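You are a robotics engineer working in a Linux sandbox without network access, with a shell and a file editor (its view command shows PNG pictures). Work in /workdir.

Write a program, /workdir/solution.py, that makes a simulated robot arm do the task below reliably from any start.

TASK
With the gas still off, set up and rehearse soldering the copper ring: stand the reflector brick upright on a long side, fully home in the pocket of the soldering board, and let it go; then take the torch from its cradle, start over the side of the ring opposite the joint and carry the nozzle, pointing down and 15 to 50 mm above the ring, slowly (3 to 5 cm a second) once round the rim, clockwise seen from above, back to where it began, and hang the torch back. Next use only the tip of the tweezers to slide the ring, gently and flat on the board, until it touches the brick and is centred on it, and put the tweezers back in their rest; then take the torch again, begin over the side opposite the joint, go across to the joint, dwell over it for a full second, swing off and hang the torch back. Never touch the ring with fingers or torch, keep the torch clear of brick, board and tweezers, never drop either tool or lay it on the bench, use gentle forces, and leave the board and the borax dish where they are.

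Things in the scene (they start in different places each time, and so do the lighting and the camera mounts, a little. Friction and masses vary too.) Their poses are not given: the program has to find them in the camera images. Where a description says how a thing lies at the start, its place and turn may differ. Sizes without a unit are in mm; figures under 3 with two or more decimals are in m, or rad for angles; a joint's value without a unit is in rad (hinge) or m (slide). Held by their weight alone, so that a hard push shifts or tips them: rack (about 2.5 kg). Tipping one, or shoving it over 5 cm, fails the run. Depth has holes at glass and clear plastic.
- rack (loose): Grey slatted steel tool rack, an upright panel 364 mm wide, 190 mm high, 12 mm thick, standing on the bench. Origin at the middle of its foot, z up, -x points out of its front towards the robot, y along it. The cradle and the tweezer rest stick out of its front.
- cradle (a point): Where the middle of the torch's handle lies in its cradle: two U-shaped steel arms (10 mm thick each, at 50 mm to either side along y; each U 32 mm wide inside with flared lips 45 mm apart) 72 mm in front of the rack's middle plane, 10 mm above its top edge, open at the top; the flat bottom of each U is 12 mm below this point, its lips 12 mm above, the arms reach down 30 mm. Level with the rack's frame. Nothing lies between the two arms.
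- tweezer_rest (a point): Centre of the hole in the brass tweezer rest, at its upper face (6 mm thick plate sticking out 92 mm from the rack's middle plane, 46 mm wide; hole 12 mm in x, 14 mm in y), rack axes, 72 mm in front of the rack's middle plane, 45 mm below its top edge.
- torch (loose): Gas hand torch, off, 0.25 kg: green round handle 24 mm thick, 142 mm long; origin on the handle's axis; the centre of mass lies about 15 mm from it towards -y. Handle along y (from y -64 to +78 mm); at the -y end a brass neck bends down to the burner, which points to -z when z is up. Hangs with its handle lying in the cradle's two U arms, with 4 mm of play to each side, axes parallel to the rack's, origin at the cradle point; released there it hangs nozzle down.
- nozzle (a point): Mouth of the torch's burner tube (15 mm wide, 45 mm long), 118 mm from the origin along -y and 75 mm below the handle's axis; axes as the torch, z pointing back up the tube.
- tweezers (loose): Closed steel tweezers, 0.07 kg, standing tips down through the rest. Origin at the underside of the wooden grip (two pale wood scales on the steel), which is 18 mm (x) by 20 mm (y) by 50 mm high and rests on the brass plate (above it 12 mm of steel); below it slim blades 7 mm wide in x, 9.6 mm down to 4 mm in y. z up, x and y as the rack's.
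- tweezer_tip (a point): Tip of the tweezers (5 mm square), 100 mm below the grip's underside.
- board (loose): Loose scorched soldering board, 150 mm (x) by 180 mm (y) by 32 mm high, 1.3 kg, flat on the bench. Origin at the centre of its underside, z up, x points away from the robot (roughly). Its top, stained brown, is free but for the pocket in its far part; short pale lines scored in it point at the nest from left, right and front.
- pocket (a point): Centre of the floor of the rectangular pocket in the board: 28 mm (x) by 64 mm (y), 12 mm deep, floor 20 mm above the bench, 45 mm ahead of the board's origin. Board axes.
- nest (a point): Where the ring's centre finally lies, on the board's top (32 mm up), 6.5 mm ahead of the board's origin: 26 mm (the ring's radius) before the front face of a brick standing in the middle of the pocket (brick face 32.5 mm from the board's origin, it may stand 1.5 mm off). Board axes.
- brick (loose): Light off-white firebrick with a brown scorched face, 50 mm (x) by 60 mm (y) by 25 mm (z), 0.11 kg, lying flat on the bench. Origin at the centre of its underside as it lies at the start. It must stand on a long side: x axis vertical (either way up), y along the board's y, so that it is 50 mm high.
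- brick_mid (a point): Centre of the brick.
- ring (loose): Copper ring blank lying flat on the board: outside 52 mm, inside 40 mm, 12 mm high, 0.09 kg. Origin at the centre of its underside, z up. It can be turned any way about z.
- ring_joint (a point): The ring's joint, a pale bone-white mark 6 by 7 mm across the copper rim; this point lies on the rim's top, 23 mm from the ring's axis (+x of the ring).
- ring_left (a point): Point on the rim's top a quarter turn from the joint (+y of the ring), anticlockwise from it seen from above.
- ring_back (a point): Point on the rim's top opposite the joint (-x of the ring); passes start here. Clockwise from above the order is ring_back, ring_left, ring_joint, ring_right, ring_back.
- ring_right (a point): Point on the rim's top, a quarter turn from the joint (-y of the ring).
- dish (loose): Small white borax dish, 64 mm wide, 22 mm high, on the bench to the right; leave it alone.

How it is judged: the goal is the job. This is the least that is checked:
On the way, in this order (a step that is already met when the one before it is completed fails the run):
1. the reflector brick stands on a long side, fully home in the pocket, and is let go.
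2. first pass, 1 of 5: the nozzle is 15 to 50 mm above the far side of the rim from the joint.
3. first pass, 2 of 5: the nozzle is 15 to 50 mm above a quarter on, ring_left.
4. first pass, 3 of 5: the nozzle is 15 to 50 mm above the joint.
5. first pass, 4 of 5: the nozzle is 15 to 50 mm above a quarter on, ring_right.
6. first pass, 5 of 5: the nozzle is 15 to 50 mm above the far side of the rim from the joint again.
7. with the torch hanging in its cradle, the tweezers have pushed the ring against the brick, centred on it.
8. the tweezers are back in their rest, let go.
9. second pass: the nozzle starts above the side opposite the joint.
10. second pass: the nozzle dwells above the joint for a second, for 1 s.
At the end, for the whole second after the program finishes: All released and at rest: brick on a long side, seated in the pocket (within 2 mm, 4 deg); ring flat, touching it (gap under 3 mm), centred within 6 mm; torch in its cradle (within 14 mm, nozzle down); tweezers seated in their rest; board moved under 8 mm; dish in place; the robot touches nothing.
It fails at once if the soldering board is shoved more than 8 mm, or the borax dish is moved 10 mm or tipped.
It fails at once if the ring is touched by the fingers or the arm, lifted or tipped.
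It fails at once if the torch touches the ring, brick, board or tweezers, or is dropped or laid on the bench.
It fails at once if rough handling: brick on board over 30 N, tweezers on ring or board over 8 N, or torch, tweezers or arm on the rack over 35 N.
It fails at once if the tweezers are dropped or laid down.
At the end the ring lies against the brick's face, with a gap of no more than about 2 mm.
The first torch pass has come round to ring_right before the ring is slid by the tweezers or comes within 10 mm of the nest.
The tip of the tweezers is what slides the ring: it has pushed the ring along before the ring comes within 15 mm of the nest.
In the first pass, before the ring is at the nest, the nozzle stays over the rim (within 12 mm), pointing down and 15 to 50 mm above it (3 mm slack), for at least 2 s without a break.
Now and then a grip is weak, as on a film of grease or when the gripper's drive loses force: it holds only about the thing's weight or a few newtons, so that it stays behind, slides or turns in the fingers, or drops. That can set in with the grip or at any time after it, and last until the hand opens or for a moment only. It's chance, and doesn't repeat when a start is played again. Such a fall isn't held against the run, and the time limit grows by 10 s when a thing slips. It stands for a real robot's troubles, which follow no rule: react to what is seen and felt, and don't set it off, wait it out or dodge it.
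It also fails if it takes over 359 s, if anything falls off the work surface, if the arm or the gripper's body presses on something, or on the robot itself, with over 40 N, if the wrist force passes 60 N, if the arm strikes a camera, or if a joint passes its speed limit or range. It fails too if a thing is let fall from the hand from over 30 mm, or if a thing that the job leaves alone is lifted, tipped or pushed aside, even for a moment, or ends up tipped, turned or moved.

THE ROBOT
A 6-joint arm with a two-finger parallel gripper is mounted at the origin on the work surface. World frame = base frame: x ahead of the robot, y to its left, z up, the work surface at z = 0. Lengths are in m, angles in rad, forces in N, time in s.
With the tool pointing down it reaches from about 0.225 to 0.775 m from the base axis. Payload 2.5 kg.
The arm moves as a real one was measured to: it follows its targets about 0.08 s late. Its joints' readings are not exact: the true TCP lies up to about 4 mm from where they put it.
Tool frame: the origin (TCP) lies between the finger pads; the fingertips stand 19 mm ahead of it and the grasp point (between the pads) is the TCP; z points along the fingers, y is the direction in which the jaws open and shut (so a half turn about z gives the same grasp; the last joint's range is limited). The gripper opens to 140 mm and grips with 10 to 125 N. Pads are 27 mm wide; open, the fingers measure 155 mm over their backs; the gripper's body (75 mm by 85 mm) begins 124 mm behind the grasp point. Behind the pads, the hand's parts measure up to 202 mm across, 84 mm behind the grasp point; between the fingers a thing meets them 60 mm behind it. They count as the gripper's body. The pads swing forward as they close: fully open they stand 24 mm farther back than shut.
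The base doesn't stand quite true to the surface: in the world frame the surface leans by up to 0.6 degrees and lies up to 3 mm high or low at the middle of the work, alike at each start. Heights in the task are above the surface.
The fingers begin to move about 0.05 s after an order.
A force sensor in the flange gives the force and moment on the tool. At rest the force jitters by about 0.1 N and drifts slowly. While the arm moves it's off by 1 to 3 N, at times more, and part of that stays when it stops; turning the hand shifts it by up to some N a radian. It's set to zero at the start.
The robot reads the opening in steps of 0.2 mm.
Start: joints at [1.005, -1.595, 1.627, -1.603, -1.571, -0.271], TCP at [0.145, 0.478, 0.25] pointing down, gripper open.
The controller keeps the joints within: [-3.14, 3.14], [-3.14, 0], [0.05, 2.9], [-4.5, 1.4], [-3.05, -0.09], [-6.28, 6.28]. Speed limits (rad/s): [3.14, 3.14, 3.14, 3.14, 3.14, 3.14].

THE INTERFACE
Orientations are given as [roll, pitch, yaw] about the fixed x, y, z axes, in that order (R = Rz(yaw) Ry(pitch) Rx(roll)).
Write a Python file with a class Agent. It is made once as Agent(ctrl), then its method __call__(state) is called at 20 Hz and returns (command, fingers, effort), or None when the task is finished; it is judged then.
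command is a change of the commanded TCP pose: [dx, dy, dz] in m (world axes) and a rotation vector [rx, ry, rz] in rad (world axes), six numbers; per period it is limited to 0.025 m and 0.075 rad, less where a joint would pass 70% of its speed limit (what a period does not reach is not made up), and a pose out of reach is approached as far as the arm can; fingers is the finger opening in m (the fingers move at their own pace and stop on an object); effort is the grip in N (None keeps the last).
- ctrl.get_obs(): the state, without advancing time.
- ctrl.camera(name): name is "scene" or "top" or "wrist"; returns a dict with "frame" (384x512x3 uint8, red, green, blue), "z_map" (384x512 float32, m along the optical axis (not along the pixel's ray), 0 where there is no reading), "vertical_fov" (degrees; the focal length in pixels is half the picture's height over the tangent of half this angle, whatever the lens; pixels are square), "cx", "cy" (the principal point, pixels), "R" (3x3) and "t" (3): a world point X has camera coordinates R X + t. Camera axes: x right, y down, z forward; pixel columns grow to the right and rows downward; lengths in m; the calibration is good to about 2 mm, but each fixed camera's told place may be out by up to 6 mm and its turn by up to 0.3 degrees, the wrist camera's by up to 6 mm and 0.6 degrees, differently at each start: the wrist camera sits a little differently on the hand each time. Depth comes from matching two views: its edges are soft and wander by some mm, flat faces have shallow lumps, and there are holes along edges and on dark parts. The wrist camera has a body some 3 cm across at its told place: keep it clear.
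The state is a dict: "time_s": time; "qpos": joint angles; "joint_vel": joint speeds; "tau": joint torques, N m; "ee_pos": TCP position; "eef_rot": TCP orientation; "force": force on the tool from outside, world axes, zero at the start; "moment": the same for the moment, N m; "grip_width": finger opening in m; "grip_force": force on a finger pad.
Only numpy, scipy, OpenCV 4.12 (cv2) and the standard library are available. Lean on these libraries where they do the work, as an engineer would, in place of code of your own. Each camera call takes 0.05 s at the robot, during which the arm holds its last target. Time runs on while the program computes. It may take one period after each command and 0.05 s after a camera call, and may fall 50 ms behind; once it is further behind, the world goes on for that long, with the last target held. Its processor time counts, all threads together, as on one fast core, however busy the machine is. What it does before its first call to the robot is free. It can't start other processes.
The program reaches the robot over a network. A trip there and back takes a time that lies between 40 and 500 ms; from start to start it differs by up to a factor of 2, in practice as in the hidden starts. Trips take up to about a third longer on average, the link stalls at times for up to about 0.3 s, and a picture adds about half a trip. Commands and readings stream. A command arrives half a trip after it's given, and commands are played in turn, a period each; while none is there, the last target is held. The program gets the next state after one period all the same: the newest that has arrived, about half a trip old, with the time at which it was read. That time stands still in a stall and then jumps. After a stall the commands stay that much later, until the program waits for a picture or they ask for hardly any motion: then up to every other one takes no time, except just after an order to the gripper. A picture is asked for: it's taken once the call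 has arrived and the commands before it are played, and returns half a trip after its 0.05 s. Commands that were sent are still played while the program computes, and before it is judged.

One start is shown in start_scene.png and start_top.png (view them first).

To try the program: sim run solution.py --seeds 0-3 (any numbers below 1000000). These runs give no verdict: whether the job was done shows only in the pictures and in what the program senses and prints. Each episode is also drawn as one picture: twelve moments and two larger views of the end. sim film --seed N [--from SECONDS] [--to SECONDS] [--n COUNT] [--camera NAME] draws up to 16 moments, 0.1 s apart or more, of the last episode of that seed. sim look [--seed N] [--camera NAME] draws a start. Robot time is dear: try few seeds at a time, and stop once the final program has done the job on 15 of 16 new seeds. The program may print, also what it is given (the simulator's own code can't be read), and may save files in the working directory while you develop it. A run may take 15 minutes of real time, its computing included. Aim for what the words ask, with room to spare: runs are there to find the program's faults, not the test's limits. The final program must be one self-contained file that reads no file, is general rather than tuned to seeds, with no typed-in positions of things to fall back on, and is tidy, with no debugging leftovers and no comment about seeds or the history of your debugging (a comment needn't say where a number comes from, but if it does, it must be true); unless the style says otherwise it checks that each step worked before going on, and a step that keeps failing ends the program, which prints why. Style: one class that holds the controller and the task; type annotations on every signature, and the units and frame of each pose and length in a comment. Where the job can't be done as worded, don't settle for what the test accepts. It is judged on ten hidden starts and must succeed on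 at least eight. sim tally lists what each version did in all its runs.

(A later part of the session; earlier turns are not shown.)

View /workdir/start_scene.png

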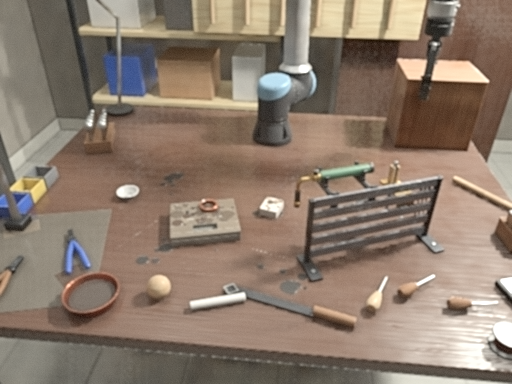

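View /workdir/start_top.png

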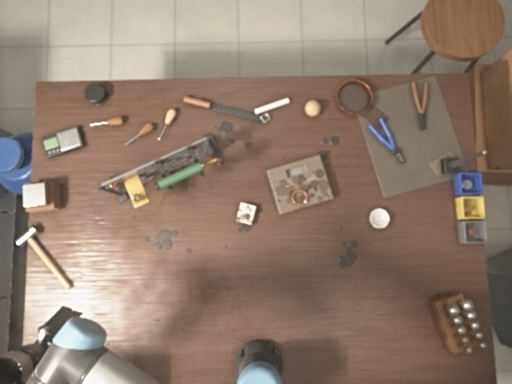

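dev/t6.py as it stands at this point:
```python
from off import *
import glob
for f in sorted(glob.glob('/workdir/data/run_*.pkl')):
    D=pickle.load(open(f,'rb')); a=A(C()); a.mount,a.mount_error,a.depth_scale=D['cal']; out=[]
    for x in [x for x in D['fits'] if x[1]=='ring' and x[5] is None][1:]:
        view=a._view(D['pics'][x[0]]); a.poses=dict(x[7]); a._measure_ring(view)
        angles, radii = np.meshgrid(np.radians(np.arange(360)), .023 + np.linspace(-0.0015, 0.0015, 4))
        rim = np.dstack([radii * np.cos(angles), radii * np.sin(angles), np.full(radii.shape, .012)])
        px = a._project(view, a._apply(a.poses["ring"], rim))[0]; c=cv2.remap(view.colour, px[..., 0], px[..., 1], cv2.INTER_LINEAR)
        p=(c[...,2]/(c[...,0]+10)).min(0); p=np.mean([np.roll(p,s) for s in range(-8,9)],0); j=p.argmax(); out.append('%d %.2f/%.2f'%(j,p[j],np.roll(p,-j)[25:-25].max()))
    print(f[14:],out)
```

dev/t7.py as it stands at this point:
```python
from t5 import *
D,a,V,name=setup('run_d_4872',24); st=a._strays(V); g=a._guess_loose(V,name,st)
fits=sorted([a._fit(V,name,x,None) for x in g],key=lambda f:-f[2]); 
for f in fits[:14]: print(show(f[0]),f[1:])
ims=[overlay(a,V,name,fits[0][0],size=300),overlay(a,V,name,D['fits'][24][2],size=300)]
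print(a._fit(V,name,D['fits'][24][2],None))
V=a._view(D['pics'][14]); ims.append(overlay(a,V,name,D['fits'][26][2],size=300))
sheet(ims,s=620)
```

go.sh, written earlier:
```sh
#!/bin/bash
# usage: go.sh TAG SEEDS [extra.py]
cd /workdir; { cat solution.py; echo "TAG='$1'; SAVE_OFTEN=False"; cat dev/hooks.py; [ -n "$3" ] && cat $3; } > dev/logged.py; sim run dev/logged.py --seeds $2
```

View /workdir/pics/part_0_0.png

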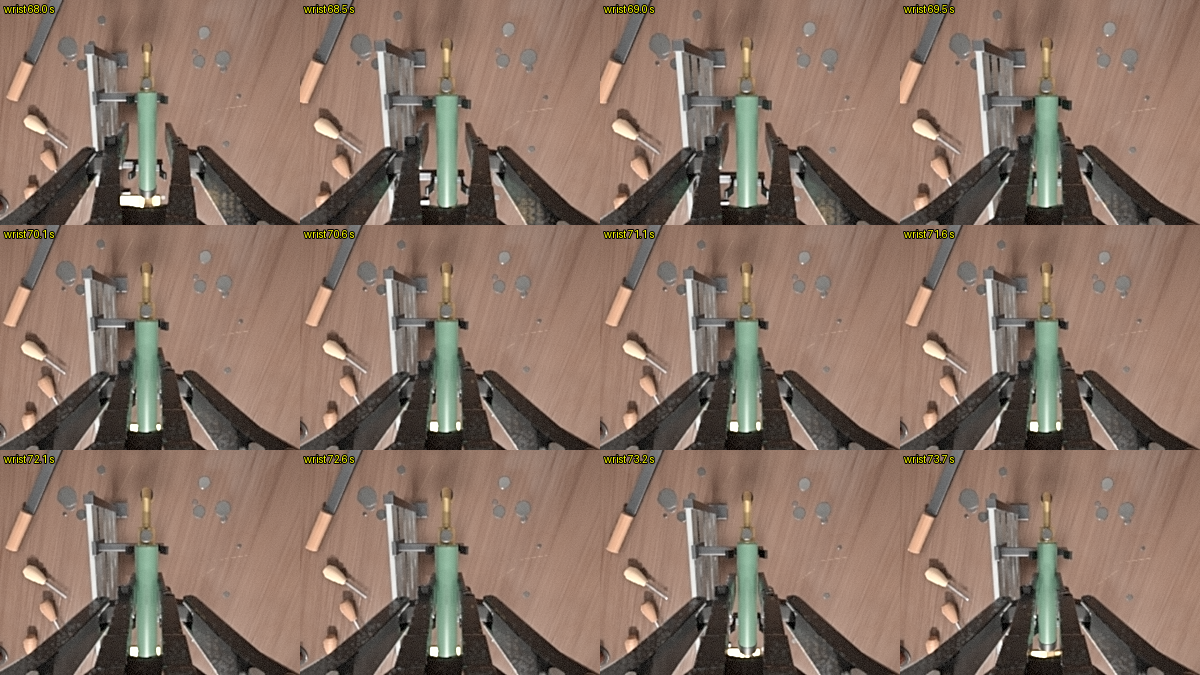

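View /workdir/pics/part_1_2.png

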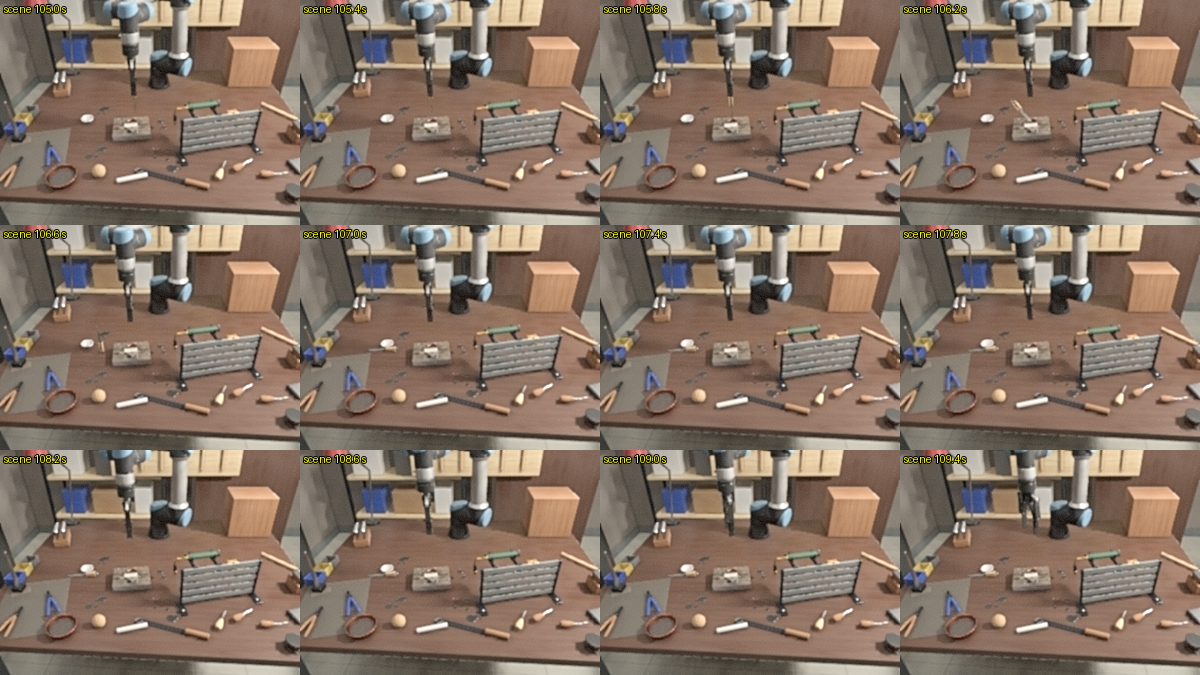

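```bash
cd /workdir && cat -n solution.py | sed -n '255,258p;716,800p'; cat -n solution.py | sed -n '1000,1200p'
```

```bash
cd /workdir/dev && cat go.sh hooks.py inject.py d1.py tr.py fl.py off.py t5.py ed.py; ls ../data | head -50; python tr.py e_6174 71.5 74 1 2>&1 | tail -60
```

```text
   255	        reach = 0.018  # m from the ring's centre to the tip that leads it
   256	        for stroke in range(6):
   257	            ring, nest = self._ring_and_nest()
   258	            last = norm(nest - ring) < 0.008
   716	    def _set_fingers(self, opening: float) -> Steps:
   717	        """Order an opening (m) and wait until the fingers have moved and stopped."""
   718	        self.opening = opening
   719	        start, history = self.state["time_s"], []
   720	        while self.state["time_s"] < start + 3.0:
   721	            yield from self._tick(self.target)
   722	            history.append((self.state["time_s"], self.state["grip_width"]))
   723	            recent = [width for time, width in history if time > history[-1][0] - 0.22]
   724	            moved = abs(history[-1][1] - history[0][1]) > 0.002 or abs(history[-1][1] - opening) < 0.001
   725	            if moved and len(recent) > 2 and np.ptp(recent) < 0.0003:
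   726	                return
   727	
   728	    # ------------------------------------------------------------------ room to move
   729	    # A placed box is a pair: its pose (world) and its half size (m).
   730	
   731	    def _hull(self, name: str, pose: Pose) -> list[tuple[Pose, Array]]:
   732	        """Placed boxes of a thing at `pose` (world)."""
   733	        return [(pose @ self._pose(np.divide(centre, 1000)), np.divide(size, 2000)) for centre, size in self.HULLS[name]]
   734	
   735	    def _hand_boxes(self, tcp: Pose, opening: float, closes_to: float = 0.0) -> list[tuple[Pose, Array]]:
   736	        """Placed boxes of the hand at `tcp` (world), while it goes from `opening` to `closes_to` (m)."""
   737	        tip = 0.019 - 0.024 * (closes_to / 0.14) ** 2.4  # the pads stand back as they open
   738	        parts = [(0, 0.0135, opening / 2 + 0.0075, -0.046, tip),  # x, half x, half y, z from, z to (m, tool frame)
   739	                 (0, 0.019, opening / 2 + 0.028, -0.070, -0.046),
   740	                 (0, 0.019, opening * 0.27 + 0.064, -0.135, -0.070),
   741	                 (0, 0.045, 0.045, -0.380, -0.124),
   742	                 (0.069, 0.025, 0.030, -0.230, -0.180)]
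   743	        return [(tcp @ self._pose((x, 0, (back + front) / 2)), np.array([half_x, half_y, (front - back) / 2]))
   744	                for x, half_x, half_y, back, front in parts]
   745	
   746	    def _obstacles(self, ignore: str | None) -> Array:
   747	        """Points on the known things (m, world)."""
   748	        return np.vstack([self._apply(self.poses[name], self.shells[name])
   749	                          for name in self.HULLS if name in self.poses and name != ignore])
   750	
   751	    def _known_boxes(self) -> list[tuple[Pose, Array]]:
   752	        return [box for name in self.HULLS if name in self.poses for box in self._hull(name, self.poses[name])]
   753	
   754	    def _gaps(self, points: Array, boxes: list[tuple[Pose, Array]]) -> Array:
   755	        """How far (m) each of `points` (m, world) is from the nearest placed box; negative inside."""
   756	        local = [abs(pose[:3, :3].T @ (points - pose[:3, 3]).T) - half[:, None] for pose, half in boxes]
   757	        return np.max(local, axis=1).min(axis=0)
   758	
   759	    @staticmethod
   760	    def _lowest(boxes: list[tuple[Pose, Array]]) -> float:
   761	        """Height (m, world) of the lowest corner of placed boxes."""
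   762	        return float(min(pose[2, 3] - abs(pose[2, :3]) @ half for pose, half in boxes))
   763	
   764	    def _feasible(self, tcp: Pose, name: str, obstacles: Array) -> bool:
   765	        """Whether the hand can open and close on a thing at `tcp` (world), and come and go, without
   766	        meeting the bench or `obstacles` (m, world)."""
   767	        boxes = self._hand_boxes(tcp, self.OPENING[name], self.WIDTH[name])
   768	        if tcp[2, 2] > -0.25 or self._lowest(boxes) < self.bench @ (*tcp[:2, 3], 1) + 0.0018:
   769	            return False
   770	        way = [tcp, self._raised(tcp, 0.03), tcp @ self._pose((0, 0, -0.055)), tcp @ self._pose((0, 0, -0.11))]
   771	        return all(self._reachable(pose) for pose in way[:3]) and all(
   772	            self._gaps(obstacles, self._hand_boxes(pose, self.OPENING[name], self.WIDTH[name])).min() > 0.002 for pose in way)
   773	
   774	    def _reachable(self, tcp: Pose) -> bool:
   775	        """Whether elbow and wrist are neither stretched out nor folded up at the TCP pose `tcp` (world)."""
   776	        wrist = tcp[:3, 3] - 0.3244 * tcp[:3, 2]  # m, world; the lengths are those of the arm's links
   777	        if norm(wrist[:2]) < 0.2:
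   778	            return False
   779	        pan = np.arctan2(wrist[1], wrist[0]) - np.arcsin(0.1333 / norm(wrist[:2]))
   780	        side = np.array([-np.sin(pan), np.cos(pan), 0.0])
   781	        link = np.cross(tcp[:3, 2], side)
   782	        span = norm(wrist - 0.0997 * link / norm(link) - 0.1333 * side - 0.1625 * self.UP)  # m, shoulder to wrist
   783	        return bool(0.16 < span < 0.805 and norm(link) > 0.48)
   784	
   785	    # ------------------------------------------------------------------ cameras
   786	
   787	    def _look(self) -> Generator[Array, None, View]:
   788	        yield from self._settle()
   789	        picture = self.ctrl.camera("wrist")
   790	        yield from self._tick(self.target)
   791	        return self._view(picture)
   792	
   793	    def _told_pose(self, picture: dict[str, Any]) -> Pose:
   794	        """Camera pose (world) as the robot tells it."""
   795	        return inv(self._pose(picture["t"], Rotation.from_matrix(picture["R"]).as_rotvec()))
   796	
   797	    def _view(self, picture: dict[str, Any], wrist: bool = True) -> View:
   798	        """A picture with its camera and TCP poses (world) and a point per pixel (m, world, NaN at holes)."""
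   799	        camera, depth = self._told_pose(picture), picture["z_map"]
   800	        tcp = camera @ inv(self.mount)
  1000	            facing = -np.sum(normals * rays, axis=1)
  1001	            pixels, depths = self._project(view, points)
  1002	            column, row = np.clip(np.rint(pixels), 0, size - 1).astype(int).T
  1003	            in_sight = (np.where(is_limb, abs(facing) < 0.09, facing > np.where(is_edge, 0.05, 0.15))
  1004	                        & self._in_frame(view, pixels) & (view.nearest[row, column] > depths - 0.02 - gate))
  1005	            misses = np.sum((view.points[row, column] - points) * normals, axis=1)  # m
  1006	            in_sight &= is_edge | np.isfinite(misses)
  1007	            edges = np.flatnonzero(in_sight & is_edge)
  1008	            if len(edges) < 10:
  1009	                return pose, 0.0, -np.inf
  1010	            across = np.cross(model[edges, 6:9] @ pose[:3, :3].T, rays[edges])
  1011	            weights = np.ones(len(model))
  1012	            weights[edges] = norm(across, axis=1)  # a foreshortened edge is less evidence
  1013	            normals[edges] = across / weights[edges, None]
  1014	            misses[edges] = self._edge_offsets(view, points[edges], normals[edges], gate)
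  1015	            matched = in_sight & (abs(misses) < gate)
  1016	            if matched.sum() < 30:
  1017	                return pose, 0.0, -np.inf
  1018	            pivot = points[matched].mean(axis=0)
  1019	            jacobian = np.c_[normals[matched], np.cross(points[matched] - pivot, normals[matched]) @ turns]
  1020	            change = np.zeros(len(damping))
  1021	            for _ in range(4):
  1022	                weighted = jacobian.T / (1 + ((misses[matched] - jacobian @ change) * 3 / gate) ** 2)
  1023	                change = np.linalg.solve(weighted @ jacobian + damping, weighted @ misses[matched])
  1024	            pose = self._pose(pivot + change[:3], turns @ change[3:]) @ self._pose(-pivot) @ pose
  1025	        faces, outline = ((matched & kind).sum() / max((in_sight & kind).sum(), 20) for kind in (~is_edge, is_edge))
  1026	        return pose, float(min(faces, 1.3 * outline)), float(weights[matched].sum() - 2 * weights[in_sight & ~matched].sum())
  1027	
  1028	    def _edge_offsets(self, view: View, points: Array, directions: Array, gate: float) -> Array:
  1029	        """Distance (m) from each of `points` (m, world) along its direction (world) to the
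  1030	        strongest colour edge within `gate` m; infinite where there is none."""
  1031	        offsets = np.arange(-gate - 0.001, gate + 0.00101, 0.00025)  # m
  1032	        lines = self._project(view, points[:, None] + offsets[:, None] * directions[:, None])[0]
  1033	        profiles = cv2.remap(view.colour, lines[..., 0], lines[..., 1], cv2.INTER_CUBIC)
  1034	        contrast, offsets = norm(profiles[:, 6:] - profiles[:, :-6], axis=2), offsets[3:-3]
  1035	        peak = np.argmax(contrast * np.exp(-(offsets / gate) ** 2 / 4), axis=1)
  1036	        return np.where(contrast.max(axis=1) > 8, offsets[peak], np.inf)
  1037	
  1038	    def _measure_work(self, view: View) -> None:
  1039	        """Update board, seated brick and ring; the brick must be home in the pocket."""
  1040	        self._measure(view, "board")
  1041	        seat = self.poses["board"] @ self._pose(self.SEAT)
  1042	        self._measure(view, "seated brick", [seat], [seat[:3, 2]])
  1043	        if np.any(abs((inv(seat) @ self.poses["seated brick"])[:3, 3]) > (0.0022, 0.0027, 0.0015)):
  1044	            raise RuntimeError("the brick is not home in the pocket")
  1045	        self.poses["brick"] = seat @ self._pose(turn=(0, np.pi / 2, 0))
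  1046	        self._measure_ring(view)
  1047	
  1048	    def _measure_ring(self, view: View) -> None:
  1049	        """Update the ring's place. It keeps the board's axes until its joint is measured."""
  1050	        points = self._apply(inv(self.poses["board"]), view.points).reshape(-1, 3)  # m, board frame
  1051	        rim = points[np.all(abs(points - (-0.029, 0, 0.043)) < (0.056, 0.1, 0.003), axis=1), :2]
  1052	        if len(rim) < 100:
  1053	            raise RuntimeError("the ring is not seen on the board")
  1054	        centre = least_squares(lambda c: norm(rim - c, axis=1) - self.RING_RIM, np.median(rim, axis=0),
  1055	                               loss="cauchy", f_scale=0.003).x
  1056	        self._measure(view, "ring", [self.poses["board"] @ self._pose((*centre, self.BOARD_TOP))], [])
  1057	        centre = (inv(self.poses["board"]) @ self.poses["ring"])[:2, 3]  # m, board frame
  1058	        self.poses["ring"] = self.poses["board"] @ self._pose((*centre, self.BOARD_TOP))
  1059	
  1060	    def _measure_joint(self, view: View) -> bool:
  1061	        """Turn the ring's pose so that x points at the white mark on its rim; tell whether that stands out."""
  1062	        angles, radii = np.meshgrid(np.radians(np.arange(360)), self.RING_RIM + np.linspace(-0.0015, 0.0015, 4))
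  1063	        rim = np.dstack([radii * np.cos(angles), radii * np.sin(angles), np.full(radii.shape, self.RING_HEIGHT)])
  1064	        pixels = self._project(view, self._apply(self.poses["ring"], rim))[0]
  1065	        colours = cv2.remap(view.colour, pixels[..., 0], pixels[..., 1], cv2.INTER_LINEAR)
  1066	        paleness = (colours[..., 2] / (colours[..., 0] + 10)).min(axis=0)  # blue over red
  1067	        paleness = np.mean([np.roll(paleness, shift) for shift in range(-8, 9)], axis=0)
  1068	        joint = int(paleness.argmax())
  1069	        self.poses["ring"] = self.poses["ring"] @ self._pose(turn=(0, 0, np.radians(joint)))
  1070	        return bool(paleness[joint] > 0.06 + np.roll(paleness, -joint)[25:-25].max())
  1071	
  1072	    # ------------------------------------------------------------------ models
  1073	    # A model has a row per sample, in the frame of its thing: place (m), outward normal, direction
  1074	    # of the edge, and kind (0 face, 1 edge, 2 line on a round face that is an edge when seen side on).
  1075	
  1076	    def _make_models(self) -> dict[str, Array]:
  1077	        """Sizes in mm. The seated brick is only its top face, in the board's axes."""
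  1078	        flat, box, tube = self._flat, self._box, self._tube
  1079	        pocket = flat((45, 0, 32), (14, 0, 0), (0, 32, 0))
  1080	        top = flat((0, 0, 32), (75, 0, 0), (0, 90, 0), 5)
  1081	        bare = (norm(top[:, :2] - (-0.015, 0), axis=1) > 0.05) & np.any(abs(top[:, :2] - (0.045, 0)) > (0.017, 0.035), axis=1)
  1082	        blades = [flat((0, side * 3.4, -50), (-side * 3.5, 0, 0), (0, side * 1.4, 50)) for side in (-1, 1)]
  1083	        blades += [flat((side * 3.5, 0, -50), (0, side * 3, 0), (0, 0, 50)) for side in (-1, 1)]
  1084	        parts = {
  1085	            "board": [top[bare | (top[:, 9] > 0)], pocket[pocket[:, 9] > 0]],
  1086	            "brick": [box((0, 0, 0), (50, 60, 25))],
  1087	            "seated brick": [flat((0, 0, 25), (12.5, 0, 0), (0, 30, 0))],
  1088	            "ring": [np.c_[self._circle((0, 0, 12), (0, 0, 1), radius)[:, :9], np.full(72, kind)]
  1089	                     for radius, kind in ((20, 1), (23, 0), (25.5, 1))],
  1090	            "rack": [flat((0, 0, 190), (4, 0, 0), (0, 162, 0)), flat((-50, 90, 145), (42, 0, 0), (0, 23, 0)),
  1091	                     flat((-30, -110, 180), (20, 0, 0), (0, 5, 0)), flat((-30, -10, 180), (20, 0, 0), (0, 5, 0))],
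  1092	            "torch": [tube((0, -64, 0), (0, 64, 0), 12), tube((0, 64, 0), (0, 78, 0), 12),
  1093	                      tube((0, -75, 9), (0, -75, 19), 6), tube((0, -110, 0), (0, -86, 0), 4.5),
  1094	                      tube((0, -118, -75), (0, -118, -30), 7.5)],
  1095	            "tweezers": [box((0, 0, 25), (18, 20, 50)), box((0, 0, 56), (10, 6, 12))] + blades,
  1096	        }
  1097	        return {name: np.vstack(rows) for name, rows in parts.items()}
  1098	
  1099	    @staticmethod
  1100	    def _flat(centre: Vector, a: Vector, b: Vector, step: float = 3.0) -> Array:
  1101	        """Rectangle with half sides `a` and `b`, facing along a x b, sampled every `step` (all mm)."""
  1102	        centre, a, b = np.array([centre, a, b], dtype=float)
  1103	        normal = np.cross(a, b) / norm(a) / norm(b)
  1104	
  1105	        def marks(half: Array, margin: float, pitch: float) -> Array:
  1106	            span = max(norm(half) - margin, 0.0)
  1107	            count = int(2 * span / pitch) + 1
  1108	            return np.linspace(-span, span, count)[:, None] * half / norm(half) * (count > 1)
  1109	
  1110	        rows = [np.r_[(centre + i + j) / 1000, normal, 0, 0, 0, 0] for i in marks(a, 2.5, step) for j in marks(b, 2.5, step)]
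  1111	        rows += [np.r_[(centre + i + side * other) / 1000, normal, along / norm(along), 1]
  1112	                 for along, other in ((a, b), (b, a)) for side in (-1, 1) for i in marks(along, 1.5, max(2, step / 2))]
  1113	        return np.array(rows)
  1114	
  1115	    def _box(self, centre: Vector, size: Vector, step: float = 3.0) -> Array:
  1116	        """Box (mm)."""
  1117	        half = np.diag(size) / 2
  1118	        return np.vstack([self._flat(centre + side * half[k], side * half[k - 2], half[k - 1], step)
  1119	                          for k in range(3) for side in (-1, 1)])
  1120	
  1121	    @staticmethod
  1122	    def _circle(centre: Vector, axis: Vector, radius: float, count: int = 72) -> Array:
  1123	        """Circular edge (mm) of a face whose normal is the unit vector `axis`, at right angles to x."""
  1124	        angles = np.linspace(0, 2 * np.pi, count, endpoint=False)
  1125	        spokes = Rotation.from_rotvec(np.outer(angles, axis)).apply((1, 0, 0))
  1126	        return np.c_[(centre + radius * spokes) / 1000, np.tile(axis, (count, 1)), np.cross(axis, spokes), np.ones(count)]
  1127	
  1128	    def _tube(self, start: Vector, end: Vector, radius: float) -> Array:
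  1129	        """Cylinder (mm)."""
  1130	        length = norm(np.subtract(end, start))
  1131	        axis = np.subtract(end, start) / length
  1132	        rows = []
  1133	        for along in np.linspace(0, length, int(length / 3) + 1):
  1134	            circle = self._circle(start + along * axis, axis, radius, 36)
  1135	            places, spokes = circle[:, :3], np.cross(circle[:, 6:9], axis)
  1136	            if along in (0, length):
  1137	                rows.append(np.c_[places, spokes + axis * (0.7 if along else -0.7), circle[:, 6:]][::2])
  1138	            else:
  1139	                rows.append(np.c_[places, spokes, np.tile(axis, (36, 1)), np.full(36, 2)])
  1140	                rows.append(np.c_[places, spokes, np.zeros((36, 4))][::2 if radius > 10 else 4])
  1141	        return np.vstack(rows)
  1142	
  1143	    # ------------------------------------------------------------------ geometry
  1144	
  1145	    @staticmethod
  1146	    def _pose(place: Vector = (0, 0, 0), turn: Vector = (0, 0, 0)) -> Pose:
  1147	        """Pose from a position (m) and a rotation vector (rad), both in the parent frame."""
  1148	        pose = np.eye(4)
  1149	        pose[:3, :3], pose[:3, 3] = cv2.Rodrigues(np.array(turn, dtype=float))[0], place
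  1150	        return pose
  1151	
  1152	    def _hand(self, place: Vector, yaw: float, tilt: float = 0.0) -> Pose:
  1153	        """TCP pose at `place` (m, any frame with z up), pointing down with the camera on the side `yaw`,
  1154	        then tilted about the jaw axis so that the fingers point `tilt` towards that side."""
  1155	        return self._pose(place, (0, 0, yaw)) @ self._pose(turn=(0, -tilt, 0)) @ np.diag([1.0, -1.0, -1.0, 1.0])
  1156	
  1157	    def _split(self, tcp: Pose) -> tuple[float, Array]:
  1158	        """Yaw of a TCP pose (world), and the rotation vector (world) by which it leans from pointing down."""
  1159	        axis = np.array([tcp[1, 2], -tcp[0, 2], 0.0])
  1160	        lean = axis * np.arctan2(norm(axis), -tcp[2, 2]) / max(norm(axis), 1e-12)
  1161	        upright = self._pose(turn=-lean) @ tcp
  1162	        return float(np.arctan2(upright[1, 0], upright[0, 0])), lean
  1163	
  1164	    def _raised(self, pose: Pose, height: float) -> Pose:
  1165	        """`pose` shifted by `height` m along z of its parent frame."""
  1166	        return self._pose(height * self.UP) @ pose
  1167	
  1168	    @staticmethod
  1169	    def _apply(pose: Pose, points: Vector) -> Array:
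  1170	        """`points` (m, in the frame of `pose`) in its parent frame."""
  1171	        return np.asarray(points) @ pose[:3, :3].T + pose[:3, 3]
  1172	
  1173	    @staticmethod
  1174	    def _apart(a: Pose, b: Pose) -> tuple[float, float]:
  1175	        """Distance (m) and angle (rad) between two poses in the same frame."""
  1176	        return float(norm(a[:3, 3] - b[:3, 3])), float(Rotation.from_matrix(a[:3, :3].T @ b[:3, :3]).magnitude())
  1177	
  1178	    @staticmethod
  1179	    def _wrap(angle: float) -> float:
  1180	        return (angle + np.pi) % (2 * np.pi) - np.pi
```

```text
#!/bin/bash
# usage: go.sh TAG SEEDS [extra.py]
cd /workdir; { cat solution.py; echo "TAG='$1'; SAVE_OFTEN=False"; cat dev/hooks.py; [ -n "$3" ] && cat $3; } > dev/logged.py; sim run dev/logged.py --seeds $2

# ---- dev logging
import pickle, os, sys, traceback
_Base=Agent
def _show(T): return np.round(np.r_[T[:3,3]*1000,Rotation.from_matrix(T[:3,:3]).as_euler('xyz',degrees=True)],1).tolist()
class Agent(_Base):
    def __init__(s,ctrl):
        s.log=[]; s.pics=[]; s.fits=[]; s.notes=[]; s.key=None
        super().__init__(ctrl)
    def __call__(s,st):
        try: r=super().__call__(st)
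        except Exception:
            traceback.print_exc(file=sys.stdout); r=None
        s.log.append((st,s.target.copy(),s.opening,s.held))
        if r is None or (st['time_s']>345 and len(s.log)%100==0): s.save()
        return r
    def save(s):
        pickle.dump(dict(log=s.log,pics=s.pics,fits=s.fits,notes=s.notes,cal=(s.mount,s.mount_error,s.depth_scale)),open(f'/workdir/data/run_{TAG}_{s.key}.pkl','wb'))
    def _say(s,t):
        s.notes.append((s.state['time_s'],t)); super()._say(t)
        if SAVE_OFTEN: s.save()
    def _view(s,p,wrist=True):
        if s.key is None: s.key='%d'%(abs(p['t'][0])*1e6); print('key',s.key)
        i=next((i for i,q in enumerate(s.pics) if q is p),None)
        if i is None: p['time']=s.state['time_s']; p['wrist']=wrist; s.pics.append(p); i=len(s.pics)-1
        v=super()._view(p,wrist); v.i=i; return v
    def _best_fit(s,v,name,g,*a,**k):
        T,q=super()._best_fit(v,name,g,*a,**k); s.fits.append((v.i,name,T,q,g,s.held,v.tcp,dict(s.poses),s.state['time_s']))
        if len(g)>9 and getattr(s,'fired',0) or (getattr(s,'fired',0) and not s.held and name in('torch','tweezers','brick')): s.save()
        return T,q

# ---- dev only: open the fingers behind the agent's back to rehearse drops
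_Logged=Agent
class Agent(_Logged):
    def __init__(s,ctrl):
        super().__init__(ctrl); s.since=None; s.count={}; s.until=-1; s.mask=None; s.prev=None; s.fired=set()
    def __call__(s,st):
        t=st['time_s']
        if s.mask and t<s.mask[0]: st=dict(st,grip_width=s.mask[1],grip_force=s.mask[2])
        r=super().__call__(st)
        if s.held!=s.prev:
            s.prev=s.held; s.since=t
            if s.held: s.count[s.held]=s.count.get(s.held,0)+1
        for k,(name,delay,ticks) in enumerate(DROPS.get(s.key,[])):
            if k not in s.fired and s.held==name and not s.fired&{j for j,d in enumerate(DROPS[s.key]) if d[0]==name and j>k} and s.until<=0 and t-s.since>delay:
                s.fired.add(k); s.until=ticks; s.mask=(t+.3+ticks*.05,st['grip_width'],st['grip_force']); print('   INJECT',name,round(t,1),st['ee_pos'].round(3)); s.notes.append((t,'INJECT'))
        if r is not None and s.until>0:
            s.until-=1; r=(r[0],s.mask[1]+.005,r[2])
        return r
    def _say(s,t):
        super()._say(t)
        if t.startswith(STOP.get(s.key,'#')) and t.endswith('done'): s.steps=iter(())
DROPS={'6174':[('brick',6.3,7),('torch',3.4,7)],'16060':[('torch',9.0,7)],'19534':[('brick',3.0,7),('tweezers',7,9)],'4872':[('brick',8.2,7),('tweezers',2.3,8)]}
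STOP={'6174':'first pass','16060':'hang the torch','19534':'put the tw','4872':'put the tw'}
from off import *
D=load(sys.argv[1]); t0,t1=map(float,sys.argv[2:4]); k=int(sys.argv[4]) if len(sys.argv)>4 else 1
for st,T,o,h in D['log'][::k]:
    if t0<=st['time_s']<=t1: print('%.2f'%st['time_s'],T[:3,3]*1000,st['ee_pos']*1000,'F',st['force'],'M',st['moment']*1000,'o %.0f w %.1f gf %.1f'%(o*1000,st['grip_width']*1000,st['grip_force']),h)
from off import *
D=load(sys.argv[1]); a=A(C()); a.mount,a.mount_error,a.depth_scale=D['cal']; inv=np.linalg.inv
t0,t1=(float(sys.argv[2]),float(sys.argv[3])) if len(sys.argv)>3 else (12,999)
ims=[]; sel=[int(x) for x in sys.argv[4].split(',')] if len(sys.argv)>4 else []
ev=[(t,'>>> '+x) for t,x in D['notes']]
for j,(i,name,T,q,g,held,tcp,poses,t) in enumerate(D['fits']):
    if q==0: s="none"
    elif name==held: s='in hand %s'%show(inv(tcp)@T)
    elif name in("ring","brick","seated brick"): s='on board %s'%show(inv(poses['board'])@T)
    elif name in("torch","tweezers") and "rack" in poses: s='vs home %s'%show(inv(poses['rack']@a._pose(a.HOLDERS[name]))@T)
    else: s=str(show(T))
    ev.append((t,'%3d pic %2d %-8s %.2f n=%d %s'%(j,i,name,q,len(g),s)))
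    if j in sel:
        V=a._view(D['pics'][i]); ims.append(overlay(a,V,name,T if q>0 else g[0],size={'board':330,'rack':330,'torch':270}.get(name,140)))
for t,x in sorted(ev,key=lambda e:e[0]):
    if t0<=t<=t1: print('%6.1f'%t,x)
if ims: sheet(ims,s=520)
import sys; sys.path.insert(0,'/workdir')
from util import *
import solution
from scipy.spatial.transform import Rotation as Rot
import warnings; warnings.simplefilter("ignore")
np.set_printoptions(precision=2,suppress=True,linewidth=180)
class C:
    def __init__(s): s.d=load('start0')
    def get_obs(s): return s.d['st']
    def camera(s,n): return s.d[n]
class A(solution.Agent):
    dbg=None
def show(T): return np.r_[T[:3,3]*1000,Rot.from_matrix(T[:3,:3]).as_euler('xyz',degrees=True)]
def overlay(a,V,name,T,k=4,size=150):
    m=a.models[name]; p=a._apply(T,m[:,:3]); n=m[:,3:6]@T[:3,:3].T; r=p-V.camera[:3,3]; r/=np.linalg.norm(r,axis=1)[:,None]; f=-(n*r).sum(1)
    uv,z=a._project(V,p); vis=np.where(m[:,9]==2,abs(f)<.09,f>.05)&(m[:,9]>0)
    im=cv2.resize(np.ascontiguousarray(V.picture['frame'][...,::-1]),None,fx=k,fy=k,interpolation=cv2.INTER_CUBIC)
    for q in uv[vis]: cv2.circle(im,tuple(np.rint((q+.5)*k-.5).astype(int)),1,(0,255,0) if name!='torch' else (0,0,255),-1)
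    c=(np.clip(uv[vis],0,[511,383]).min(0)+np.clip(uv[vis],0,[511,383]).max(0))/2
    x,y=np.clip(c-size/2,0,[512-size,384-size]).astype(int)
    return im[y*k:(y+size)*k,x*k:(x+size)*k].copy()
def sheet(ims,n=3,path='/workdir/pics/a.png',s=None):
    s=s or ims[0].shape[0]; ims=[cv2.resize(i,(s,s),interpolation=cv2.INTER_AREA) for i in ims]
    while len(ims)%n: ims.append(ims[0]*0)
    cv2.imwrite(path,np.vstack([np.hstack(ims[i:i+n]) for i in range(0,len(ims),n)]))
from off import *
import time; inv=np.linalg.inv
def setup(key,j):
    D=load(key); a=A(C()); a.mount,a.mount_error,a.depth_scale=D['cal']; i,name,T,q,g,held,tcp,poses,t=D['fits'][j]; a.poses=dict(poses); return D,a,a._view(D['pics'][i]),name
if __name__=='__main__':
  for key,j in (('run_d_6174',16),('run_d_6174',17),('run_d_6174',12),('run_b_4732',12),('run_d_4872',24),('run_d_4872',60),('run_d_4872',63),('run_c_16060',32)):
    D,a,V,name=setup(key,j); t=time.time(); st=a._strays(V); g=a._guess_loose(V,name,st); T,q=a._best_fit(V,name,g); print(key,j,name,len(g),show(T),q,time.time()-t)
    if q<.6: continue
    a.poses[name]=T; pts=np.vstack(st)[::3]; a.clutter=pts[(pts[:,2]<.06)&(a._gaps(pts,a._hull(name,T))>.008)]
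    try: G=a._choose_grasp(name); print('   ',show(G),(T@G)[:3,2],(a._placing(name,inv(G))@G)[:3,2],time.time()-t)
    except RuntimeError as e: print(e)
class Ed:
    def __enter__(s): s.s=open('/workdir/solution.py').read(); return s.rep
    def rep(s,a,b):
        assert s.s.count(a)==1,(a,s.s.count(a)); s.s=s.s.replace(a,b)
    def __exit__(s,t,*a):
        if t is None: open('/workdir/solution.py','w').write(s.s)
ex16060.pkl
ex16060_cal.pkl
ex19534.pkl
ex19534_cal.pkl
ex6174.pkl
ex6174_cal.pkl
run_a_16060.pkl
run_a_6174.pkl
run_b_150.pkl
run_b_19534.pkl
run_b_4732.pkl
run_b_4872.pkl
run_c_16060.pkl
run_c_6174.pkl
run_d_19534.pkl
run_d_4872.pkl
run_d_6174.pkl
run_e_16060.pkl
run_e_19534.pkl
run_e_4872.pkl
run_e_6174.pkl
start0.pkl
start1.pkl
start2.pkl
start3.pkl
start4.pkl
start5.pkl
start6.pkl
start7.pkl
Traceback (most recent call last):
  File "/workdir/dev/tr.py", line 2, in <module>
    D=load(sys.argv[1]); t0,t1=map(float,sys.argv[2:4]); k=int(sys.argv[4]) if len(sys.argv)>4 else 1
  File "/workdir/dev/util.py", line 13, in load
    def load(n): return pickle.load(open(f'/workdir/data/{n}.pkl','rb'))
                                    ~~~~^^^^^^^^^^^^^^^^^^^^^^^^^^^^^^^
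FileNotFoundError: [Errno 2] No such file or directory: '/workdir/data/e_6174.pkl'
```

```bash
cd /workdir/dev && python tr.py run_e_6174 72.2 74 1 2>&1 | tail -60; python fl.py run_e_6174 60 80
```

```text
  61.9 >>> seat the brick: done
  61.9  22 pic 13 board    0.94 n=1 [ 510.42 -211.64    1.34   -0.2     0.76   -8.81]
  61.9  23 pic 13 seated brick 0.98 n=1 on board [44.36  0.48 44.62  0.    0.   -0.69]
  61.9  24 pic 13 ring     0.96 n=1 on board [-24.84   1.65  31.36   0.     0.    -0.  ]
  65.9  25 pic 14 rack     0.80 n=1 [617.54 254.55   1.27   0.08   0.37  14.44]
  65.9  26 pic 14 torch    0.77 n=33 vs home [ 1.01  5.48  0.54 -0.17 -6.68  0.13]
  70.7  27 pic 15 torch    0.85 n=2 in hand [-14.69   0.03  -7.63 179.97  -0.71 -90.  ]
  70.7  28 pic 15 torch    0.85 n=65 in hand [-14.65   0.03  -7.63 179.94  -0.76 -90.  ]
```

```bash
cd /workdir/dev && cat > t6.py <<'E'
from t5 import *
import glob,os
for f in sorted(glob.glob('../data/run_*.pkl')):
    key=os.path.basename(f)[:-4]; D=load(key)
    for j,(i,name,T,q,g,held,tcp,poses,t) in enumerate(D['fits']):
        if name=='torch' and not held and t>20 and 'rack' in poses and np.linalg.norm(T[:3,3]-(poses['rack']@solution.Agent._pose(A.HOLDERS['torch']))[:3,3])<.03:
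            a=A(C()); a.mount,a.mount_error,a.depth_scale=D['cal']; a.poses=dict(poses); V=a._view(D['pics'][i]); H=a._home('torch')
            r=[a._fit(V,'torch',g,None) for y in (0,-.012,.012) for g in a._rolled('torch',H@a._pose((0,y,0)),1.6)]
            r0=r[5]
            r.sort(key=lambda x:-x[2])
            print(key,j,'zero:',show(inv(H)@r0[0])[[1,4]],'%.2f %.0f'%r0[1:],' | ',[(float(round(show(inv(H)@x[0])[4],1)),round(x[2])) for x in r[:6]])
E
python t6.py
```

```bash
cd /workdir/dev && cat > t7.py <<'E'
from off import *
import glob,os
for f in sorted(glob.glob('../data/run_*.pkl')):
    key=os.path.basename(f)[:-4]; D=load(key); on=None; since=None; prev=None
    for st,T,o,h in D['log']:
        if h!=prev: prev=h; since=st['time_s']
        w=h and st['grip_force']<12 and st['grip_width']>.01
        if w and on is None: on=(st['time_s'],st['grip_force'],h,st['time_s']-since)
        if not w and on: print(key,'%.1f gf %.1f %s after %.1f'%on,'lasted %.2f'%(st['time_s']-on[0]),'still held' if h else ''); on=None
E
python t7.py
```

```text
run_a_16060 19 zero: [-2.1  -2.43] 0.74 163  |  [(0.6, 300), (-9.6, 243), (14.7, 164), (-2.4, 163), (-64.6, 162), (-22.3, 160)]
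run_a_16060 22 zero: [0.11 0.06] 0.79 290  |  [(0.1, 290), (-10.1, 227), (-3.1, 204), (-27.6, 190), (-83.2, 166), (75.2, 151)]
run_a_16060 29 zero: [-1.07  0.43] 0.77 252  |  [(0.4, 252), (15.9, 147), (0.2, 147), (-13.7, 143), (-48.4, 123), (-63.6, 120)]
run_a_16060 53 zero: [-1.07  1.02] 0.80 291  |  [(1.0, 291), (-11.9, 245), (8.4, 141), (-27.5, 132), (-0.4, 125), (-2.5, 124)]
run_a_16060 60 zero: [-1.39 -0.01] 0.79 272  |  [(-0.0, 272), (0.0, 196), (13.5, 186), (-3.3, 161), (-77.7, 141), (-9.9, 135)]
run_a_6174 19 zero: [-4.36  0.31] 0.80 257  |  [(0.3, 257), (0.2, 172), (9.9, 141), (-0.2, 118), (-14.9, 114), (-25.3, 112)]
run_a_6174 22 zero: [ 5.74 -0.88] 0.79 247  |  [(-0.9, 247), (-1.1, 237), (-9.3, 151), (-77.3, 126), (21.6, 112), (-20.4, 111)]
run_a_6174 29 zero: [1.93 0.39] 0.77 217  |  [(0.4, 217), (-0.4, 175), (-1.3, 159), (8.3, 155), (-24.5, 113), (-14.7, 87)]
run_a_6174 53 zero: [2.2  0.05] 0.77 229  |  [(0.0, 229), (-19.0, 154), (-0.5, 154), (16.2, 138), (-12.0, 107), (36.1, 106)]
run_a_6174 60 zero: [2.15 0.09] 0.80 249  |  [(0.1, 249), (-0.0, 149), (9.8, 123), (-18.8, 109), (-3.2, 102), (28.0, 91)]
run_b_150 22 zero: [-0.08 -1.43] 0.81 279  |  [(-1.4, 279), (-5.4, 252), (0.2, 195), (23.6, 185), (-33.2, 183), (-9.5, 156)]
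run_b_150 29 zero: [ 1.21 -0.95] 0.78 255  |  [(-1.0, 255), (-0.9, 246), (-14.7, 146), (-34.8, 139), (-3.5, 135), (-34.9, 131)]
run_b_19534 30 zero: [ 3.64 -0.16] 0.82 270  |  [(-0.2, 270), (12.0, 160), (-5.1, 157), (-0.2, 137), (-26.4, 123), (-40.2, 113)]
run_b_19534 37 zero: [ 1.43 -0.34] 0.77 232  |  [(-0.3, 232), (-34.1, 122), (-19.8, 105), (15.4, 94), (0.7, 93), (86.1, 66)]
run_b_19534 61 zero: [1.41 0.16] 0.77 206  |  [(0.2, 206), (-4.9, 137), (8.0, 125), (-0.8, 116), (-22.2, 113), (-36.3, 87)]
run_b_19534 69 zero: [ 0.89 -0.39] 0.80 235  |  [(-0.4, 235), (12.6, 157), (0.7, 138), (-5.0, 132), (-20.6, 116), (-76.9, 114)]
run_b_4732 23 zero: [0.52 0.03] 0.80 263  |  [(0.0, 263), (-13.7, 162), (-0.4, 130), (-6.4, 121), (31.0, 107), (22.9, 83)]
run_b_4732 30 zero: [ 1.34 -0.04] 0.78 234  |  [(-0.0, 234), (1.1, 97), (27.5, 96), (-15.1, 95), (-0.0, 71), (-77.8, 64)]
run_b_4732 54 zero: [ 1.41 -0.01] 0.81 270  |  [(-0.0, 270), (-0.7, 145), (12.7, 130), (-6.8, 128), (-27.3, 123), (-17.8, 113)]
run_b_4732 61 zero: [ 1.48 -0.16] 0.81 272  |  [(-0.2, 272), (18.1, 134), (-16.4, 124), (-0.8, 124), (-8.1, 116), (-23.8, 103)]
run_b_4872 22 zero: [ 1.11 -0.04] 0.76 201  |  [(-8.7, 208), (-0.0, 201), (13.8, 133), (1.0, 112), (0.0, 86), (-33.5, 66)]
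run_b_4872 29 zero: [ 1.03 -0.52] 0.80 246  |  [(-0.5, 246), (0.2, 141), (-17.1, 128), (-1.7, 111), (-18.4, 100), (-27.1, 98)]
run_b_4872 53 zero: [ 0.96 -0.56] 0.81 256  |  [(-0.6, 256), (11.9, 180), (-13.2, 167), (-1.4, 127), (0.5, 112), (-29.8, 93)]
run_b_4872 60 zero: [ 0.96 -0.58] 0.80 253  |  [(-0.6, 253), (11.9, 205), (0.3, 136), (-15.9, 128), (-63.4, 118), (7.0, 117)]
run_c_16060 22 zero: [0.34 0.9 ] 0.81 304  |  [(0.9, 304), (0.1, 223), (-11.9, 220), (-26.4, 202), (19.0, 176), (37.4, 146)]
run_c_16060 29 zero: [-0.61  0.95] 0.77 267  |  [(0.9, 267), (-12.1, 202), (8.3, 174), (-2.5, 150), (-21.6, 138), (-0.4, 132)]
run_c_6174 22 zero: [ 5.72 -0.89] 0.77 215  |  [(-0.9, 215), (-6.9, 165), (-0.8, 145), (17.1, 143), (-77.3, 123), (7.8, 117)]
run_c_6174 27 zero: [ 1.67 -0.21] 0.78 220  |  [(-0.2, 220), (3.2, 147), (-17.3, 144), (0.9, 134), (27.9, 61), (-65.5, 60)]
run_c_6174 32 zero: [1.5 0.1] 0.75 197  |  [(0.1, 197), (-36.9, 82), (-0.3, 76), (-4.4, 76), (-77.0, 73), (-22.0, 69)]
run_c_6174 37 zero: [ 1.68 -0.42] 0.78 226  |  [(-0.4, 226), (-17.9, 184), (-0.3, 143), (0.6, 115), (28.2, 108), (18.2, 89)]
run_c_6174 42 zero: [1.69 0.04] 0.77 210  |  [(0.0, 210), (-78.3, 130), (-17.0, 125), (0.2, 113), (0.7, 82), (-38.5, 54)]
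run_c_6174 49 zero: [ 1.54 -0.19] 0.78 229  |  [(-0.2, 229), (16.5, 127), (0.6, 114), (-16.6, 114), (-78.1, 84), (0.0, 84)]
run_c_6174 71 zero: [1.61 0.31] 0.76 209  |  [(0.3, 209), (-16.8, 155), (-78.4, 117), (-34.2, 97), (0.3, 79), (-11.5, 69)]
run_c_6174 78 zero: [ 1.52 -0.4 ] 0.75 188  |  [(-0.4, 188), (-17.3, 96), (2.7, 81), (-11.2, 68), (13.1, 66), (-81.4, 57)]
run_d_19534 22 zero: [ 3.67 -0.47] 0.78 233  |  [(-0.5, 233), (8.6, 179), (-38.1, 155), (-78.1, 144), (-24.4, 142), (-53.4, 112)]
run_d_19534 29 zero: [ 1.26 -0.71] 0.80 241  |  [(-0.7, 241), (0.3, 167), (15.4, 146), (-77.0, 140), (-21.5, 133), (-68.7, 101)]
run_d_19534 62 zero: [ 0.99 -0.94] 0.75 188  |  [(-0.9, 188), (12.2, 157), (-22.9, 119), (-1.4, 95), (-69.0, 95), (-16.2, 91)]
run_d_19534 70 zero: [ 0.33 -0.97] 0.78 221  |  [(-1.0, 221), (-19.9, 146), (0.1, 131), (14.9, 114), (37.4, 114), (-6.1, 109)]
run_d_4872 22 zero: [ 1.15 -0.47] 0.80 262  |  [(-0.5, 262), (13.9, 161), (-15.5, 161), (-28.5, 157), (9.4, 150), (1.6, 134)]
run_d_4872 24 zero: [ 1.37 -0.53] 0.83 204  |  [(-31.8, 220), (-39.8, 218), (-62.2, 208), (-15.0, 207), (-0.5, 204), (-84.2, 202)]
run_d_4872 29 zero: [-2.64 -0.89] 0.72 117  |  [(4.9, 302), (7.1, 287), (-10.0, 215), (31.1, 125), (-52.5, 123), (-0.9, 117)]
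run_d_4872 33 zero: [0.75 0.72] 0.80 262  |  [(0.7, 262), (11.7, 186), (-63.7, 121), (-14.3, 118), (6.8, 112), (-7.3, 108)]
run_d_4872 38 zero: [ 0.49 -0.54] 0.80 257  |  [(-0.5, 257), (8.6, 194), (-0.6, 164), (-14.5, 146), (4.9, 135), (41.2, 134)]
run_d_4872 45 zero: [ 0.89 -0.36] 0.83 287  |  [(-0.4, 287), (16.6, 189), (-15.9, 160), (0.4, 157), (-0.8, 153), (-89.5, 132)]
run_e_16060 22 zero: [0.06 0.89] 0.81 296  |  [(0.9, 296), (-11.8, 259), (-26.9, 216), (-0.9, 197), (0.3, 194), (6.9, 192)]
run_e_16060 33 zero: [-3.59 -4.26] 0.74 198  |  [(-0.1, 311), (-0.4, 282), (-4.3, 198), (-18.4, 165), (11.4, 144), (-10.2, 133)]
run_e_16060 37 zero: [-0.81  0.99] 0.82 317  |  [(1.0, 317), (-11.5, 266), (7.0, 194), (-2.4, 159), (-0.5, 144), (-25.6, 140)]
run_e_16060 42 zero: [-0.91  0.86] 0.83 325  |  [(0.9, 325), (-11.6, 256), (9.7, 185), (-1.9, 169), (-0.1, 164), (-23.9, 152)]
run_e_16060 47 zero: [-0.96  0.06] 0.82 303  |  [(0.1, 303), (-11.8, 215), (-24.5, 197), (-3.7, 146), (-33.4, 141), (-70.2, 139)]
run_e_16060 49 zero: [-0.65  0.3 ] 0.83 335  |  [(0.3, 335), (-11.8, 233), (-1.0, 155), (-2.8, 124), (-67.2, 116), (-25.3, 116)]
run_e_16060 56 zero: [-0.79  1.17] 0.85 330  |  [(1.2, 330), (-11.8, 244), (0.1, 183), (-3.1, 180), (-25.3, 177), (39.2, 148)]
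run_e_19534 24 zero: [ 3.76 -0.65] 0.81 252  |  [(-0.6, 252), (-24.0, 162), (-37.8, 125), (-6.5, 124), (-65.9, 113), (0.3, 112)]
run_e_19534 31 zero: [ 0.89 -0.89] 0.78 219  |  [(-0.9, 219), (-21.1, 123), (-6.4, 118), (0.8, 91), (16.8, 87), (-31.5, 87)]
run_e_4872 31 zero: [ 1.04 -0.61] 0.81 254  |  [(-0.6, 254), (-8.8, 210), (15.1, 148), (1.3, 135), (-0.4, 130), (-84.4, 117)]
run_e_4872 38 zero: [ 0.91 -1.26] 0.80 242  |  [(-1.3, 242), (-9.3, 200), (13.5, 148), (-1.1, 145), (-1.1, 141), (4.2, 131)]
run_e_6174 26 zero: [ 5.63 -0.41] 0.76 210  |  [(-6.7, 226), (-0.4, 210), (-0.9, 177), (-71.3, 112), (-36.9, 110), (-23.8, 104)]
```

```text
run_b_19534 26.8 gf 3.6 brick after 0.1 lasted 2.07 still held
run_b_19534 43.4 gf 10.1 brick after 3.0 lasted 0.05 still held
run_c_16060 85.1 gf 0.0 tweezers after 5.4 lasted 0.15 still held
run_c_6174 48.2 gf 9.4 torch after 0.0 lasted 2.66 
run_c_6174 65.0 gf 9.8 torch after 0.1 lasted 2.72 
run_d_19534 94.3 gf 0.0 tweezers after 12.9 lasted 0.15 still held
run_d_19534 94.7 gf 4.5 tweezers after 13.3 lasted 1.45 still held
run_d_4872 54.4 gf 0.2 torch after 2.3 lasted 0.19 still held
run_d_4872 132.4 gf 0.0 tweezers after 3.5 lasted 0.14 still held
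run_d_6174 32.0 gf 0.2 brick after 7.1 lasted 0.06 still held
run_e_16060 61.2 gf 0.0 torch after 9.7 lasted 0.20 still held
run_e_16060 118.5 gf 9.4 torch after 0.1 lasted 3.22 
run_e_19534 31.6 gf 0.0 brick after 3.7 lasted 0.32 still held
run_e_19534 106.1 gf 0.0 tweezers after 7.9 lasted 1.04 still held
run_e_4872 37.3 gf 0.1 brick after 9.1 lasted 0.15 still held
run_e_4872 121.5 gf 0.0 tweezers after 3.2 lasted 0.51 still held
run_e_6174 33.1 gf 0.1 brick after 7.0 lasted 0.20 still held
```

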